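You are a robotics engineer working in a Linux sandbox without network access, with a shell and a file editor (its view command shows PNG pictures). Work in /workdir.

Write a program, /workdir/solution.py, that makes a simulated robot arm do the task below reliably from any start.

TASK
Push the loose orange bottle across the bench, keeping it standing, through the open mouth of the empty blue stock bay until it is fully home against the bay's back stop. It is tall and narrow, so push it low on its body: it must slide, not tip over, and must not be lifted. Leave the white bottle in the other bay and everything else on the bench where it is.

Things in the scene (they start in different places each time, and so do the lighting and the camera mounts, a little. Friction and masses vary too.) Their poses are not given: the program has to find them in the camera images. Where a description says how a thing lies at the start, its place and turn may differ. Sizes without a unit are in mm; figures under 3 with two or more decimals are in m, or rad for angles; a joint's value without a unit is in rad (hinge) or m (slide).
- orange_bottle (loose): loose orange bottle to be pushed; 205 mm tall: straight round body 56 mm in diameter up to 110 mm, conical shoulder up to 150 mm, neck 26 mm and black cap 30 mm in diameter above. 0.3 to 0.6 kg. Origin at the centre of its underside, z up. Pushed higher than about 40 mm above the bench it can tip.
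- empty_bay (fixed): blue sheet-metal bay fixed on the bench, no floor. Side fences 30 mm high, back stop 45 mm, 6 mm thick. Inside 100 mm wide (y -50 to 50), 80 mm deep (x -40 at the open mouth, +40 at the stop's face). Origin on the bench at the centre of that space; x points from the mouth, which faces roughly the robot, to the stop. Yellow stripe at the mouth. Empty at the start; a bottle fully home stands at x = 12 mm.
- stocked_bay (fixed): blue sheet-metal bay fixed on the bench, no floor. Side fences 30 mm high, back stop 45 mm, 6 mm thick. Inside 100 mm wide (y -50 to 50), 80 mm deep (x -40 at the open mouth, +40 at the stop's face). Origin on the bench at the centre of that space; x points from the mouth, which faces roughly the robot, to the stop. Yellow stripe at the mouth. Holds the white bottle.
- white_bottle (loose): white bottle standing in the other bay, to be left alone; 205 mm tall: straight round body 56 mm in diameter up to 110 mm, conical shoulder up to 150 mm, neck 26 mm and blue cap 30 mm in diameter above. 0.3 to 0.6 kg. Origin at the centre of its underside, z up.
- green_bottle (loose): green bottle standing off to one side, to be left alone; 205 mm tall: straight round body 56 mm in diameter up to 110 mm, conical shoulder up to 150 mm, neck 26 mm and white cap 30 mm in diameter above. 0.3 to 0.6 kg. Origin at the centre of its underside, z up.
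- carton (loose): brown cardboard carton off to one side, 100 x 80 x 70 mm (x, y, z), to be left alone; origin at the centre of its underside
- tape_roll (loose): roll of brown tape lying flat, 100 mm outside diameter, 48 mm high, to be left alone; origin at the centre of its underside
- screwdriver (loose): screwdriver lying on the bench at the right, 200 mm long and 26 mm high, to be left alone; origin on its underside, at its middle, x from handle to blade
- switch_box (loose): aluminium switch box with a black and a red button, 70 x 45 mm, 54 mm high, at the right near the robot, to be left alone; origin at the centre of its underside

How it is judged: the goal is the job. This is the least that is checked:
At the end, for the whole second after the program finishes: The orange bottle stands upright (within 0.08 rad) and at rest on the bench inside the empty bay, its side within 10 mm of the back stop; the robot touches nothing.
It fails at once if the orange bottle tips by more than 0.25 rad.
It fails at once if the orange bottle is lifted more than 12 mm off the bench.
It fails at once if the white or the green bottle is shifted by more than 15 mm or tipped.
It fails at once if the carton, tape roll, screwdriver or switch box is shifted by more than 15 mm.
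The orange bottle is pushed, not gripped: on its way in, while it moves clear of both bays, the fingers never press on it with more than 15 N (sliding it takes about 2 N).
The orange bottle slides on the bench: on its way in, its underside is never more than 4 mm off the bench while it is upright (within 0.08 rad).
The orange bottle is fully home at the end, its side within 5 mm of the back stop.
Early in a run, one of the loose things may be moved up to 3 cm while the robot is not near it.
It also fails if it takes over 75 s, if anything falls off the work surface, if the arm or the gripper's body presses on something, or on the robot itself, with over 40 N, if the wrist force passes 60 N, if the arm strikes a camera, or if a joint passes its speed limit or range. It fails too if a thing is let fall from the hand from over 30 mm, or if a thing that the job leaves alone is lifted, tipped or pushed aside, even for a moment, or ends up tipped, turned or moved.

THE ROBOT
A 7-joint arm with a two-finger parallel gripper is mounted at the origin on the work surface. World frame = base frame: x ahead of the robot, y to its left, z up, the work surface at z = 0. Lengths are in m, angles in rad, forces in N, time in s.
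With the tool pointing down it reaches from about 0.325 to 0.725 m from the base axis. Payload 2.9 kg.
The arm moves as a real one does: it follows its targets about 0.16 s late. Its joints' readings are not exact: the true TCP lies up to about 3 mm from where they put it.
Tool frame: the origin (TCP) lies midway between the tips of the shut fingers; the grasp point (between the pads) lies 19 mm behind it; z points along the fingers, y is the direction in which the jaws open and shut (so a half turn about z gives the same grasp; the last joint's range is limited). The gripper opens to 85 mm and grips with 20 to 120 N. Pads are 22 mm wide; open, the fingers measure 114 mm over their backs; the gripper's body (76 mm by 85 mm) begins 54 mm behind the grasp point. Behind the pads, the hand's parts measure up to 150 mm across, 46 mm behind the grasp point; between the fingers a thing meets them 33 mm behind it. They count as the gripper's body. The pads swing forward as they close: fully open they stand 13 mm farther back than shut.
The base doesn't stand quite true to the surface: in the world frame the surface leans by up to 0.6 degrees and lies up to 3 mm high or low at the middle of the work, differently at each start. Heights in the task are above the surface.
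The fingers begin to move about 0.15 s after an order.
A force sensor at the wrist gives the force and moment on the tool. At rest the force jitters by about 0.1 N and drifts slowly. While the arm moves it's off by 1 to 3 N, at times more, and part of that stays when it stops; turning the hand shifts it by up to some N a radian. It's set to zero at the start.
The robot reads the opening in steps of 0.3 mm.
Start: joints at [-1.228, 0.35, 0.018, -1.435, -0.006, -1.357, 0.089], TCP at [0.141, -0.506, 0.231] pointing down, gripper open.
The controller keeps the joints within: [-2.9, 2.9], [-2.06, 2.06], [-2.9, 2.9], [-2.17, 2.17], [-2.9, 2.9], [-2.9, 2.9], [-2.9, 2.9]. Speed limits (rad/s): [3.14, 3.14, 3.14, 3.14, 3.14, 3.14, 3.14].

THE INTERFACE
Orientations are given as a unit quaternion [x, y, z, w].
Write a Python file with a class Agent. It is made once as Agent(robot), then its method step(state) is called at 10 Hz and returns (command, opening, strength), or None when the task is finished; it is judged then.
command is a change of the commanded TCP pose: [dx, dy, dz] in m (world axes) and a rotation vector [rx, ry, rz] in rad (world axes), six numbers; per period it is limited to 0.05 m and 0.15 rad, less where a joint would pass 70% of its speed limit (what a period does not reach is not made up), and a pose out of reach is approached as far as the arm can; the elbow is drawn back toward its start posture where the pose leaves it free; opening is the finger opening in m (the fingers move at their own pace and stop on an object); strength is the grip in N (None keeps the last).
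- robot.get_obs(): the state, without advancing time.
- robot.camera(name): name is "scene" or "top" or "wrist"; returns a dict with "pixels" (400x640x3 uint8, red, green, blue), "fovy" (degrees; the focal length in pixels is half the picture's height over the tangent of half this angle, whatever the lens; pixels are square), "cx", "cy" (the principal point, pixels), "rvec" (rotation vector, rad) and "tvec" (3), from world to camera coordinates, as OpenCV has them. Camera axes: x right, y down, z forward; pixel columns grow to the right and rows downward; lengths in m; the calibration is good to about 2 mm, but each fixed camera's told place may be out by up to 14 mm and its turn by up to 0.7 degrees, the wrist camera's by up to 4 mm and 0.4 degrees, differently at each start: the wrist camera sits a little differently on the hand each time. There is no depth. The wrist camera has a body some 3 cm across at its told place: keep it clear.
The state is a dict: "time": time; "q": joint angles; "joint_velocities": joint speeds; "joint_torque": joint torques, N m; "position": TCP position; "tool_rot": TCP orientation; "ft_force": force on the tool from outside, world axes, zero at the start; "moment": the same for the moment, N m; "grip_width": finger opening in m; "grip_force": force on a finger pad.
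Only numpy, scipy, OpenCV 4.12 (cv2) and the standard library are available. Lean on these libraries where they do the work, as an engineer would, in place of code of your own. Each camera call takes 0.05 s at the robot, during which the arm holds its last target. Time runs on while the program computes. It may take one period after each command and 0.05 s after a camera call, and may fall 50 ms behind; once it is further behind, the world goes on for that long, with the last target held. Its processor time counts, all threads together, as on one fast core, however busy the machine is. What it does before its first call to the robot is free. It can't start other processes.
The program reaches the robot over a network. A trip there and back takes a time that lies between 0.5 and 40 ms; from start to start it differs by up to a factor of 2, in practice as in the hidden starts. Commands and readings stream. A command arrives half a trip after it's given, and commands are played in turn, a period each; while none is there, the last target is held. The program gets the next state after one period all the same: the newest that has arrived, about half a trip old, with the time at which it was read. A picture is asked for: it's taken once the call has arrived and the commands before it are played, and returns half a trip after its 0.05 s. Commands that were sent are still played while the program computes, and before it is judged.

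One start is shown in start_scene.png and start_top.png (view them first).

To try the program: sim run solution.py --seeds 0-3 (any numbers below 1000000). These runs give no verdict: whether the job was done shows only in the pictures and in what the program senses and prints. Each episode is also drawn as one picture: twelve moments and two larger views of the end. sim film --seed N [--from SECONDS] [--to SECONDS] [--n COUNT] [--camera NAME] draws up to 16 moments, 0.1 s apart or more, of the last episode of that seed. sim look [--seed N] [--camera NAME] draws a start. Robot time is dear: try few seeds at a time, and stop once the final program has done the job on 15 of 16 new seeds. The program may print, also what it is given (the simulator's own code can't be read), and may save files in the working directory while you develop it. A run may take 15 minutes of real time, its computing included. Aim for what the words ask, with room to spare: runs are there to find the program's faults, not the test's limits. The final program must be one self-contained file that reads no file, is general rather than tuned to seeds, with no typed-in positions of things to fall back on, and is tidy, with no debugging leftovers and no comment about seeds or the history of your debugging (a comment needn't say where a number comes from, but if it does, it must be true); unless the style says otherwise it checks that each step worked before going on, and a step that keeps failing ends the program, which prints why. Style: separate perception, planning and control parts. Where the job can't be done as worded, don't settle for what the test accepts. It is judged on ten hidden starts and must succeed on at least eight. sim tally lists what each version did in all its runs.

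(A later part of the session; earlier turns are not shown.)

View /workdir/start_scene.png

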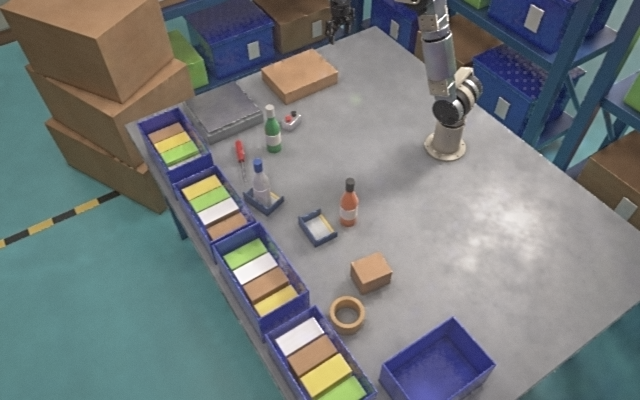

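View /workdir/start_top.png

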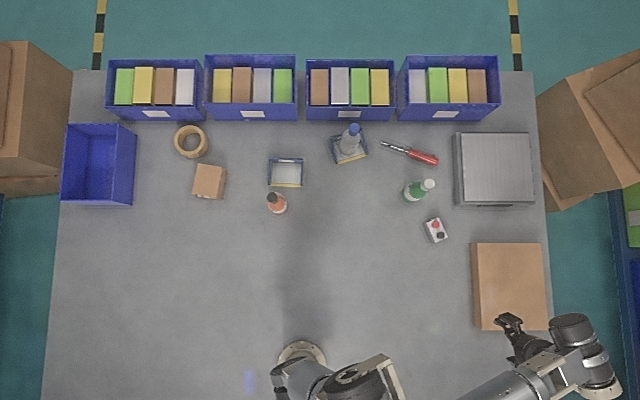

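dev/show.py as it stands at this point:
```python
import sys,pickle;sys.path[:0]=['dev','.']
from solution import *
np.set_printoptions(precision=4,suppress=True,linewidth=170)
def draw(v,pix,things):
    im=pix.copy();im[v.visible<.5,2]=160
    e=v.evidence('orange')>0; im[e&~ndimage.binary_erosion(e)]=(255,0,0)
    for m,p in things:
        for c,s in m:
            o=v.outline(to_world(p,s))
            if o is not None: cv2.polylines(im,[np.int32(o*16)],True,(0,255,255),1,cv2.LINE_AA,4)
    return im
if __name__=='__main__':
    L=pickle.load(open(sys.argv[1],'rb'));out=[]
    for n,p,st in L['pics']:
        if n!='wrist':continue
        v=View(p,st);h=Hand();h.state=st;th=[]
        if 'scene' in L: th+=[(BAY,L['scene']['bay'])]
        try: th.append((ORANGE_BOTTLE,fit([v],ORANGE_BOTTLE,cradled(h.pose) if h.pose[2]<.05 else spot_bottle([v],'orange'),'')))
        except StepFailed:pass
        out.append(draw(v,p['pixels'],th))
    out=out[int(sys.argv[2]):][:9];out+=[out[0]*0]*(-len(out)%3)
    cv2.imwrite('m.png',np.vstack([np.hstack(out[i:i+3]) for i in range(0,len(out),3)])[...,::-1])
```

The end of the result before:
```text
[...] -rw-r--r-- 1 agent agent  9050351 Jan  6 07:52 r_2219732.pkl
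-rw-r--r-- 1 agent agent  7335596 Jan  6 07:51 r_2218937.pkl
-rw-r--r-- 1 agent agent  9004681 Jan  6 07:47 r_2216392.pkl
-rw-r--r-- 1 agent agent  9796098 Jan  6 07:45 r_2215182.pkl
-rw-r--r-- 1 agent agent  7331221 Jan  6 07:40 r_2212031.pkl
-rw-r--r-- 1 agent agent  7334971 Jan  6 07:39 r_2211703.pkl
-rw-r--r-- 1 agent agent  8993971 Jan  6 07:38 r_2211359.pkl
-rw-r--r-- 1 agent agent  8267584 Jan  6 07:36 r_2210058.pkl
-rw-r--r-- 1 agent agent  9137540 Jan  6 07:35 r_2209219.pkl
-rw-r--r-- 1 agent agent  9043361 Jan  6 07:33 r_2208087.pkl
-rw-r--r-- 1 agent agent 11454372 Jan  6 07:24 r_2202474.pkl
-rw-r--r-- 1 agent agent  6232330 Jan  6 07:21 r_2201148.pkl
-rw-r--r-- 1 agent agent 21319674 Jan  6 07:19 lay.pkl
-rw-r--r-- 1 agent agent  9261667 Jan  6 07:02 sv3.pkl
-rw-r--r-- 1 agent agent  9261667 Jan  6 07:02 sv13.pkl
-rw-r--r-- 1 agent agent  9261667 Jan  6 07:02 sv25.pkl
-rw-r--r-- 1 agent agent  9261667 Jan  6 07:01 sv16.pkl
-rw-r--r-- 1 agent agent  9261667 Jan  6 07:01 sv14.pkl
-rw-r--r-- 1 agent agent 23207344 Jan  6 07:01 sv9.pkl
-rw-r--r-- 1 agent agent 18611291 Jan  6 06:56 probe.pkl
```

```bash
cd /workdir && sed -n 286,690p solution.py
```

```bash
cd /workdir && cat > dev/t20.py <<'F'
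from show import *
L=pickle.load(open(sys.argv[1],'rb'));S=L['scene'];print({k:v for k,v in S.items() if np.size(v)<10})
out=[]
for n,p,st in L['pics'][:9]:
    v=View(p,st if n=='wrist' else None)
    th=[(BAY,S['bay']),(BAY,S['stocked_bay']),(ORANGE_BOTTLE,S['bottle'])]+[(WHITE_BOTTLE,b) for b in S.get('other_bottles',[])] if 'stocked_bay' in S else [(BAY,S['bay'])]
    out.append(draw(v,p['pixels'],th))
out+=[out[0]*0]*(-len(out)%3)
cv2.imwrite('m.png',np.vstack([np.hstack(out[i:i+3]) for i in range(0,len(out),3)])[...,::-1])
F
python3 dev/t20.py dev/data/r_2225800.pkl
```

View /workdir/m.png

```text

def climb(score, start, steps):
    """The local maximum of score near start, found to about a fiftieth of the given steps."""
    start, n = np.asarray(start, float), len(start)
    result = optimize.minimize(
        lambda u: -score(start + u * steps), np.zeros(n), method="Nelder-Mead",
        options={"initial_simplex": np.vstack([np.eye(n), -np.ones(n) / 2]),
                 "xatol": 0.02, "fatol": np.inf, "maxfev": 120})
    return start + result.x * steps


def refine(views, model, guess, bottles=()):
    """The best pose of a model near a guess, ignoring what the given bottles cover,
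    and whether it matches the pictures."""
    weights = [view.hidden_by(bottles) for view in views]

    def total(pose):
        return np.sum([view.match(model, pose, w) for view, w in zip(views, weights)], axis=0)

    pose = climb(lambda p: total(p)[0], guess, np.array([0.006, 0.006, 0.08])[:len(guess)])
    score, area = total(pose)
    return pose, area > 60 and score > -0.1 * area


def fit(views, model, guess, name, bottles=()):
    pose, matches = refine(views, model, guess, bottles)
    if not matches:
        raise StepFailed(f"the {name} was not recognised in the pictures")
    return pose


def bay_shift(view, scene):
    """How far from its surveyed place a close view shows the empty bay; None if mostly hidden."""
    bottles = scene.other_bottles + [scene.bottle]
    weight = view.hidden_by(bottles)
    shift = climb(lambda d: view.match(BAY, scene.bay + np.r_[d, 0], weight)[0], [0, 0], 0.004)
    score, area = view.match(BAY, scene.bay + np.r_[shift, 0], weight)
    return shift if area > 2500 and score > 0.25 * area and np.linalg.norm(shift) < 0.015 else None


def steepest(views, pose):
    """The two views from most nearly above a place; calibration errors matter least in them."""
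    return sorted(views, key=lambda view: np.linalg.norm(view.place[:2] - pose[:2]))[:2]


def colour_map(views, colour, heights):
    """Belief (0 to 1) in a colour on the map grid, averaged over views and heights."""
    layers = [sum(v.overhead((v.evidence(colour) + v.visible) / 2, z) for v in views)
              / (sum(v.overhead(v.visible, z) for v in views) + 0.5) for z in heights]
    return np.mean(layers, axis=0)


def peak(score):
    cell = np.unravel_index(np.argmax(score), MAP_SHAPE)
    return MAP_XY[cell], cell


def spot_bottle(views, colour, near=None):
    """Rough place of the bottle with this body colour, anywhere or near a known place."""
    score = colour_map(views, colour, (0.005, 0.02, 0.09, 0.10, 0.115, 0.13))
    score = ndimage.gaussian_filter(score, 0.012 / MAP_CELL)
    if near is not None:
        score[np.linalg.norm(MAP_XY - near, axis=-1) > 0.08] = -1
    return peak(score)[0]


def spot_bays(views):
    """Rough poses of the two bays, by matching their walls and stripe on the map grid."""
    yaws = np.arange(-0.8, 0.81, 0.08)
    half = 16
    offsets = MAP_CELL * (np.moveaxis(np.indices((2 * half + 1,) * 2), 0, -1) - half)
    scores = np.zeros((len(yaws),) + MAP_SHAPE)
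    for colour, solid in BAY:
        low, high = solid.min(axis=0), solid.max(axis=0)
        layer = np.float32(colour_map(views, colour, [0.7 * high[2]]))
        for score, yaw in zip(scores, yaws):
            local = turn(offsets, -yaw)
            outside = np.maximum(low[:2] - local, local - high[:2]).max(axis=-1)
            part, surround = outside < 0.001, (outside > 0.008) & (outside < 0.018)
            kernel = part / part.sum() - surround / surround.sum()
            score += cv2.filter2D(layer, -1, np.float32(kernel))
    best, poses = scores.max(axis=0), []
    for _ in range(2):
        xy, cell = peak(best)
        poses.append(np.r_[xy, yaws[np.argmax(scores[:, cell[0], cell[1]])]])
        best[np.linalg.norm(MAP_XY - xy, axis=-1) < 0.085] = -np.inf
    return poses


def register(view, things):
    """Shift a fixed camera's picture so that it agrees with things of known (model, pose)."""
    def score(centre):
        view.centre = centre
        return sum(view.match(model, pose)[0] for model, pose in things)

    shifts = view.centre + np.mgrid[-12:13:3, -12:13:3].reshape(2, -1).T
    view.centre = climb(score, max(shifts, key=score), np.array([2.0, 2.0]))


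def carve_clutter(views):
    """Height map of coloured things: the space that no view shows to be bare grey bench."""
    bare = []
    for view in views:
        coloured = np.uint8(view.evidence("any") > 0)
        solid = ndimage.binary_fill_holes(cv2.dilate(coloured, np.ones((3, 3), np.uint8)))
        bare.append(view.visible * ~solid)
    heights, standing = np.zeros(MAP_SHAPE), np.ones(MAP_SHAPE, bool)
    for z in np.arange(0.01, BOTTLE_TOP, 0.01):
        for view, mask in zip(views, bare):
            standing &= view.overhead(mask, z) < 0.5
        heights[standing] = z + 0.005
    return heights


def add_red_things(heights, views):
    """The switch box and the screwdriver are mostly grey: cover them from their red parts."""
    button = ndimage.gaussian_filter(colour_map(views, "red", [0.05]), 1)
    handle = colour_map(views, "red", [0.013]) > 0.4
    labels, count = ndimage.label(handle)
    if count:
        cells = MAP_XY[labels == 1 + np.argmax(np.bincount(labels[handle])[1:])]
        middle = cells.mean(axis=0)
        axis = np.linalg.svd(cells - middle, full_matrices=False)[2][0]
        local = np.abs(to_local(np.r_[middle, np.arctan2(axis[1], axis[0])], MAP_XY))
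        tool = (local[..., 0] < 0.155) & (local[..., 1] < 0.015)
        heights[tool] = np.maximum(heights[tool], 0.026)
        button[ndimage.binary_dilation(tool, iterations=6)] = 0
    switch = np.linalg.norm(MAP_XY - peak(button)[0], axis=-1) < 0.06
    heights[switch] = np.maximum(heights[switch], 0.054)


def others_moved(before, after, bottle):
    """Whether two top views differ within the arm's reach, apart from the orange bottle."""
    change = np.abs(cv2.blur(after.evidence("any") - before.evidence("any"), (3, 3))) > 1.4
    change = after.overhead(np.float32(change), 0.05) > 0.5
    change &= (np.abs(MAP_XY - (0.53, 0)) < (0.23, 0.48)).all(axis=-1)
    change &= np.linalg.norm(MAP_XY - bottle, axis=-1) > 0.08
    return np.count_nonzero(change) > 12


@dataclass
class Scene:
    bottle: np.ndarray          # x, y of the orange bottle
    bay: np.ndarray             # x, y, yaw of the empty bay
    stocked_bay: np.ndarray
    other_bottles: list         # x, y of each
    clutter: np.ndarray         # heights on the map grid


def perceive(wrist_views, fixed_views):
    """Find everything. The wrist camera is the more exact; the fixed ones are tied to it."""
    bays = spot_bays(wrist_views)
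    homes = [to_world(bay, [HOME_X, 0]) for bay in bays]
    caps = [np.sum([v.match(WHITE_BOTTLE, home) for v in wrist_views + fixed_views], axis=0)
            for home in homes]
    stocked = int(np.argmax([score / (area + 1) for score, area in caps]))
    bay, stocked_bay, white = bays[1 - stocked], bays[stocked], homes[stocked]
    for view in fixed_views:
        register(view, [(BAY, bay), (BAY, stocked_bay), (WHITE_BOTTLE, white)])

    views = wrist_views + fixed_views
    white = fit(views, WHITE_BOTTLE, white, "white bottle")
    green = fit(views, GREEN_BOTTLE, spot_bottle(views, "green"), "green bottle")
    # The orange bottle may have been moved between the views; it gets a closer look later.
    orange, _ = refine(views, ORANGE_BOTTLE, spot_bottle(views, "orange"))
    bottles = [white, green, orange]
    bay = fit(steepest(wrist_views, bay), BAY, bay, "empty bay", bottles)
    stocked_bay = fit(steepest(wrist_views, stocked_bay), BAY, stocked_bay, "stocked bay", bottles)

    clutter = carve_clutter(views)
    for place in bottles:
        clutter[np.linalg.norm(MAP_XY - place, axis=-1) < BOTTLE_RADIUS + 0.025] = 0
    for pose in (bay, stocked_bay):
        outside = np.abs(to_local(pose, MAP_XY)) - (BAY_HALF_DEPTH, BAY_HALF_WIDTH)
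        clutter[np.all(outside < 0.022, axis=-1)] = 0
    clutter = ndimage.grey_opening(clutter, size=3)     # drop specks
    clutter = ndimage.grey_closing(clutter, size=11)    # fill hollows and grey labels
    labels, _ = ndimage.label(clutter)
    small = np.bincount(labels.ravel()) * MAP_CELL ** 2 < 0.03
    clutter[small[labels]] = CARTON_HEIGHT              # the taller of carton and tape roll
    add_red_things(clutter, views)
    return Scene(orange, bay, stocked_bay, [white, green], clutter)


# ======================================================================================
# Planning
# ======================================================================================

TRAVEL_HEIGHT = 0.25        # of the TCP, clear of the bottles
STAND_OFF = 0.020           # the fork comes down and goes up this far short of the bottle
DEPTH_DOUBT = 0.012         # in where the back stop is, as seen from above
PUSH_CONE = np.radians(30)  # push direction off the heading; the fork holds up to 45 degrees
FINISH_CONE = np.radians(38)  # the same for the short, slow push against the back stop
# Obstacles are grown by these margins; a route may use up GRAZE of them where it must.
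BAY_MARGIN, CLUTTER_MARGIN, BOTTLE_MARGIN, GRAZE = 0.003, 0.005, 0.008, 0.0035
# Distance from the shoulder to the wrist: what the arm can do, and what it does with ease.
REACH_LIMITS, REACH_EASY = (0.305, 0.797), (0.37, 0.76)
MAX_SWING = np.radians(155)  # of the heading from straight out, for the last joint's range
LEG_LENGTH, ENTRY_LENGTH = 0.20, 0.11   # longest push between two looks, and the last one
# Steps of place and heading in the search: coarse first, fine for tight spots.
LATTICES = ((0.010, np.radians(15)), (0.007, np.radians(7.5)))

# The hand swings over the bench to the left and comes back; a picture is taken after each move.
SURVEY_MOVES = [[np.r_[0.5 * unit(b), 0.31, b, 0.26] for b in bearings]
                for bearings in ((-0.9, -0.45, 0.0, 0.45), (0.0,), (-0.45,))]


def inspection_pose(scene):
    """Hand upright with the wrist camera above and beside the bottle, away from the others.
    From straight above, glare hides the bottle's colour."""
    heading = bearing(scene.bottle)
    sides = [scene.bottle + side * unit(heading + np.pi / 2) for side in (-0.13, 0.13)]
    camera = max(sides, key=lambda xy: np.linalg.norm(scene.other_bottles - xy, axis=1).min())
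    return np.r_[camera - (CAMERA_SPHERE[0] + 0.01) * unit(heading), TRAVEL_HEIGHT, heading, 0]


def way_up(low):
    """Hand poses from a low one to travel height: first straight up, then turning upright."""
    return np.array([low, np.r_[low[:2], np.maximum(low[2], 0.06), low[3:]], np.r_[low[:2], TRAVEL_HEIGHT, low[3], 0]])


class Planner:
    """Plans pushes through a scene."""

    def __init__(self, scene):
        self.scene = scene
        heights = self._obstacle_heights(scene)
        levels = np.arange(0, 0.3, MAP_CELL)
        occupied = levels < heights[..., None] + np.where(heights > 0, MAP_CELL / 2, 0)[..., None]
        self.distance = ndimage.distance_transform_edt(~occupied, MAP_CELL) - MAP_CELL / 4

    @staticmethod
    def _obstacle_heights(scene):
        grow = 2 * round(CLUTTER_MARGIN / MAP_CELL) + 1
        heights = ndimage.grey_dilation(scene.clutter, size=grow)
        for place in scene.other_bottles:
            radius = np.linalg.norm(MAP_XY - place, axis=-1) - BOTTLE_MARGIN
            profile = np.interp(radius, [CAP_RADIUS, CAP_RADIUS + 0.001, BOTTLE_RADIUS],
                                [BOTTLE_TOP + BOTTLE_MARGIN, SHOULDER_TOP, BODY_TOP], right=0)
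            heights = np.maximum(heights, profile)
        for pose in (scene.bay, scene.stocked_bay):
            local = to_local(pose, MAP_XY)
            for _, solid in BAY:
                low, high = solid.min(axis=0), solid.max(axis=0)
                inside = np.maximum(low[:2] - local, local - high[:2]).max(axis=-1) < BAY_MARGIN
                heights[inside] = np.maximum(heights[inside], high[2])
        return heights

    def _clearance(self, points):
        cells = (points - np.r_[MAP_ORIGIN, 0]) / MAP_CELL
        return ndimage.map_coordinates(self.distance, np.moveaxis(cells, -1, 0), order=1,
                                       mode="nearest")

    def _hand_clearance(self, poses):
        tool = hand_rotation(poses[:, 3], poses[:, 4]).as_matrix().transpose(0, 2, 1)
        direction = np.interp(poses[:, 3] - bearing(poses), *MOTOR_DIRECTION.T)
        motor = MOTOR_SPHERES[:, :1] * unit(direction[:, None] + MOTOR_SPHERES[:, 1])
        motor = np.insert(motor, 2, -WRIST_LENGTH, axis=2)
        gaps = [self._clearance(poses[:, None, :3] + centres @ tool) - radii for centres, radii in
                ((HAND_SPHERES[:, :3], HAND_SPHERES[:, 3]), (motor, MOTOR_RADIUS))]
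        return np.hstack(gaps).min(axis=1)

    def _hand_penalty(self, poses):
        """Extra cost per metre at hand poses (n, 5); infinite if blocked or out of reach."""
        reach, swing = wrist_reach(poses), np.abs(poses[:, 3] - bearing(poses))
        possible = (reach > REACH_LIMITS[0]) & (reach < REACH_LIMITS[1]) & (swing < MAX_SWING)
        clearance = np.full(len(poses), -1.0)
        if possible.any():
            clearance[possible] = self._hand_clearance(poses[possible])
        strain = np.interp(reach, [REACH_LIMITS[0], *REACH_EASY, REACH_LIMITS[1]], [1, 0, 0, 1])
        penalty = (3 * strain ** 2 + 8 * np.clip(1 - clearance / 0.025, 0, None) ** 2
                   + 30 * np.clip(1 - clearance / 0.005, 0, None) ** 2)
        return np.where(clearance > -GRAZE, penalty, np.inf)

    def _bottle_clearance(self, xy):
        return self._clearance(np.c_[xy, np.zeros(len(xy))]) - BOTTLE_RADIUS

    def _bottle_penalty(self, xy):
        clearance = self._bottle_clearance(xy)
        penalty = 12 * np.clip(1 - clearance / 0.025, 0, None) ** 2
        return np.where(clearance > -2 * GRAZE, penalty, np.inf)

    def caution(self, poses):
        """Factors by which to slow down at fork poses, so that a touch would be a light one."""
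        clearance = np.minimum(self._hand_clearance(poses), self._bottle_clearance(cradled(poses)))
        return ndimage.maximum_filter1d(np.interp(clearance, [0.004, 0.013], [3.5, 1]), 7)

    def _approach_cost(self, bottle, heading):
        corners = way_up(fork_pose(bottle, heading, STAND_OFF))
        poses = np.vstack([np.linspace(a, b, 12) for a, b in zip(corners, corners[1:])])
        return 0.04 * self._hand_penalty(poses).max()

    def _finish_cost(self, xy, heading):
        """Cost of the straight push home from states just inside the bay; else infinite."""
        bay = self.scene.bay
        x, y = to_local(bay, xy).T
        askew = np.abs(heading - bay[2])
        ready = (x > -0.012) & (x < HOME_X + 0.01) & (np.abs(y) < 0.019) & (askew < FINISH_CONE)
        cost = np.full(len(xy), np.inf)
        if ready.any():
            home = to_world(bay, np.c_[np.full(ready.sum(), HOME_X), y[ready]])
            cost[ready] = (3 * np.abs(y[ready]) + 0.05 * askew[ready]
                           + 0.02 * self._hand_penalty(fork_pose(home, heading[ready])))
        return cost

    @staticmethod
    def _graph(penalty, headings, cell):
        """Moves between lattice states [x, y, heading]: pushes within the cone, and swings."""
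        swing = np.full(len(headings), 0.06 * (headings[1] - headings[0]))
        moves = [((0, 0, side), swing) for side in (-1, 1)]
        for step in np.mgrid[-2:3, -2:3].reshape(2, -1).T:
            if np.gcd(*step) == 1:
                off = np.abs(wrap(bearing(step) - headings)) / PUSH_CONE
                length = cell * np.linalg.norm(step) * (1 + 0.5 * off ** 2)
                moves.append(((*step, 0), np.where(off < 1.001, length, np.inf)))
        free = np.nonzero(np.isfinite(penalty))
        padded = np.pad(penalty, 2, constant_values=np.inf)
        sources, targets, costs = [], [], []
        for step, length in moves:
            after = tuple(index + d for index, d in zip(free, step))
            mean = (penalty[free] + padded[tuple(index + 2 for index in after)]) / 2
            cost = length[free[2]] * (1 + mean)
            keep = np.isfinite(cost)
            sources.append(np.ravel_multi_index([i[keep] for i in free], penalty.shape))
            targets.append(np.ravel_multi_index([i[keep] for i in after], penalty.shape))
            costs.append(cost[keep])
        edges = np.concatenate(costs), (np.concatenate(sources), np.concatenate(targets))
        return sparse.csr_matrix(edges, shape=(penalty.size,) * 2)

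    def _search(self, bottle, cell, turn_step):
        """The cheapest chain of lattice states (x, y, heading) into the bay, or None."""
        ends = np.array([bottle, self.scene.bay[:2]])
        low = np.floor((ends.min(axis=0) - (0.16, 0.12) - bottle) / cell)
        high = np.ceil((ends.max(axis=0) + (0.05, 0.12) - bottle) / cell)
        xs, ys = (bottle[i] + cell * np.arange(low[i], high[i] + 1) for i in range(2))
        headings = np.arange(-np.pi, np.pi + turn_step / 2, turn_step)
        lattice = np.stack(np.meshgrid(xs, ys, headings, indexing="ij"), axis=-1)
        states = lattice.reshape(-1, 3)
        xy, heading = states[:, :2], states[:, 2]
        penalty = self._bottle_penalty(xy)
        free = np.isfinite(penalty)
        penalty[free] += self._hand_penalty(fork_pose(xy[free], heading[free]))
        graph = self._graph(penalty.reshape(lattice.shape[:3]), headings, cell)

        starts = np.flatnonzero((np.linalg.norm(xy - bottle, axis=1) < 1e-6) & np.isfinite(penalty))
        approach = np.array([self._approach_cost(bottle, h) for h in heading[starts]])
        entry = np.isfinite(approach)
        # One extra node, the hand in the air, leads to each heading at which it can come down.
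        air = len(states)
        graph.resize(air + 1, air + 1)
        descents = approach[entry] + 0.01, (np.full(entry.sum(), air), starts[entry])
        graph = graph + sparse.csr_matrix(descents, shape=graph.shape)
        travel, before = dijkstra(graph, indices=air, return_predecessors=True)
        total = travel[:air] + self._finish_cost(xy, heading)
        if np.isinf(total.min()):
            return None
        path = [np.argmin(total)]
        while before[path[-1]] != air:
            path.append(before[path[-1]])
        return states[path[::-1]]

    def route(self, bottle):
        """Hand poses that push the bottle from its place to just short of the back stop."""
        for cell, turn_step in LATTICES:
            path = self._search(bottle, cell, turn_step)
            if path is not None:
                break
        else:
            raise StepFailed("there is no free way to push the bottle into the bay")
        x, y = to_local(self.scene.bay, path[-1, :2])
        if x < HOME_X - DEPTH_DOUBT:
            last = to_world(self.scene.bay, [HOME_X - DEPTH_DOUBT, y])
            path = np.vstack([path, np.r_[last, path[-1, 2]]])
        path = self._smoothed(path)
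        return fork_pose(path[:, :2], path[:, 2])

    @staticmethod
    def _smoothed(path):
        """The lattice path with its corners rounded and its ends kept."""
        if len(path) < 2:
            return path
        fine = ndimage.zoom(path, (4, 1), order=1)
        padded = np.pad(fine, ((20, 20), (0, 0)), mode="reflect", reflect_type="odd")
        return ndimage.gaussian_filter1d(padded, 4, axis=0)[20:-20]


def split_into_legs(route):
    """Index ranges of the route, between which to look; the last one is the way into the bay."""
    steps = np.linalg.norm(np.diff(cradled(route), axis=0), axis=1)
    along = np.r_[0, np.cumsum(steps)]
    lead_in = along[-1] - ENTRY_LENGTH
    cuts = np.linspace(0, lead_in, int(lead_in / LEG_LENGTH) + 2)[1:] if lead_in > 0.02 else []
    return np.split(np.arange(len(route)), np.searchsorted(along, cuts))


# ======================================================================================
# Control
# ======================================================================================

PERIOD = 0.1
SETTLE_STEPS = 4
NEAR_BENCH = 0.035          # TCP height below which the fork may touch the bottle
FOLDED_SLOWDOWN = 2.0
```

```text
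{'bottle': array([ 0.5225, -0.34  ]), 'bay': array([ 0.6186, -0.1313,  0.3355]), 'stocked_bay': array([ 0.6897,  0.1108, -0.2789]), 'other_bottles': [array([0.7127, 0.0911]), array([0.5664, 0.3561])]}
```

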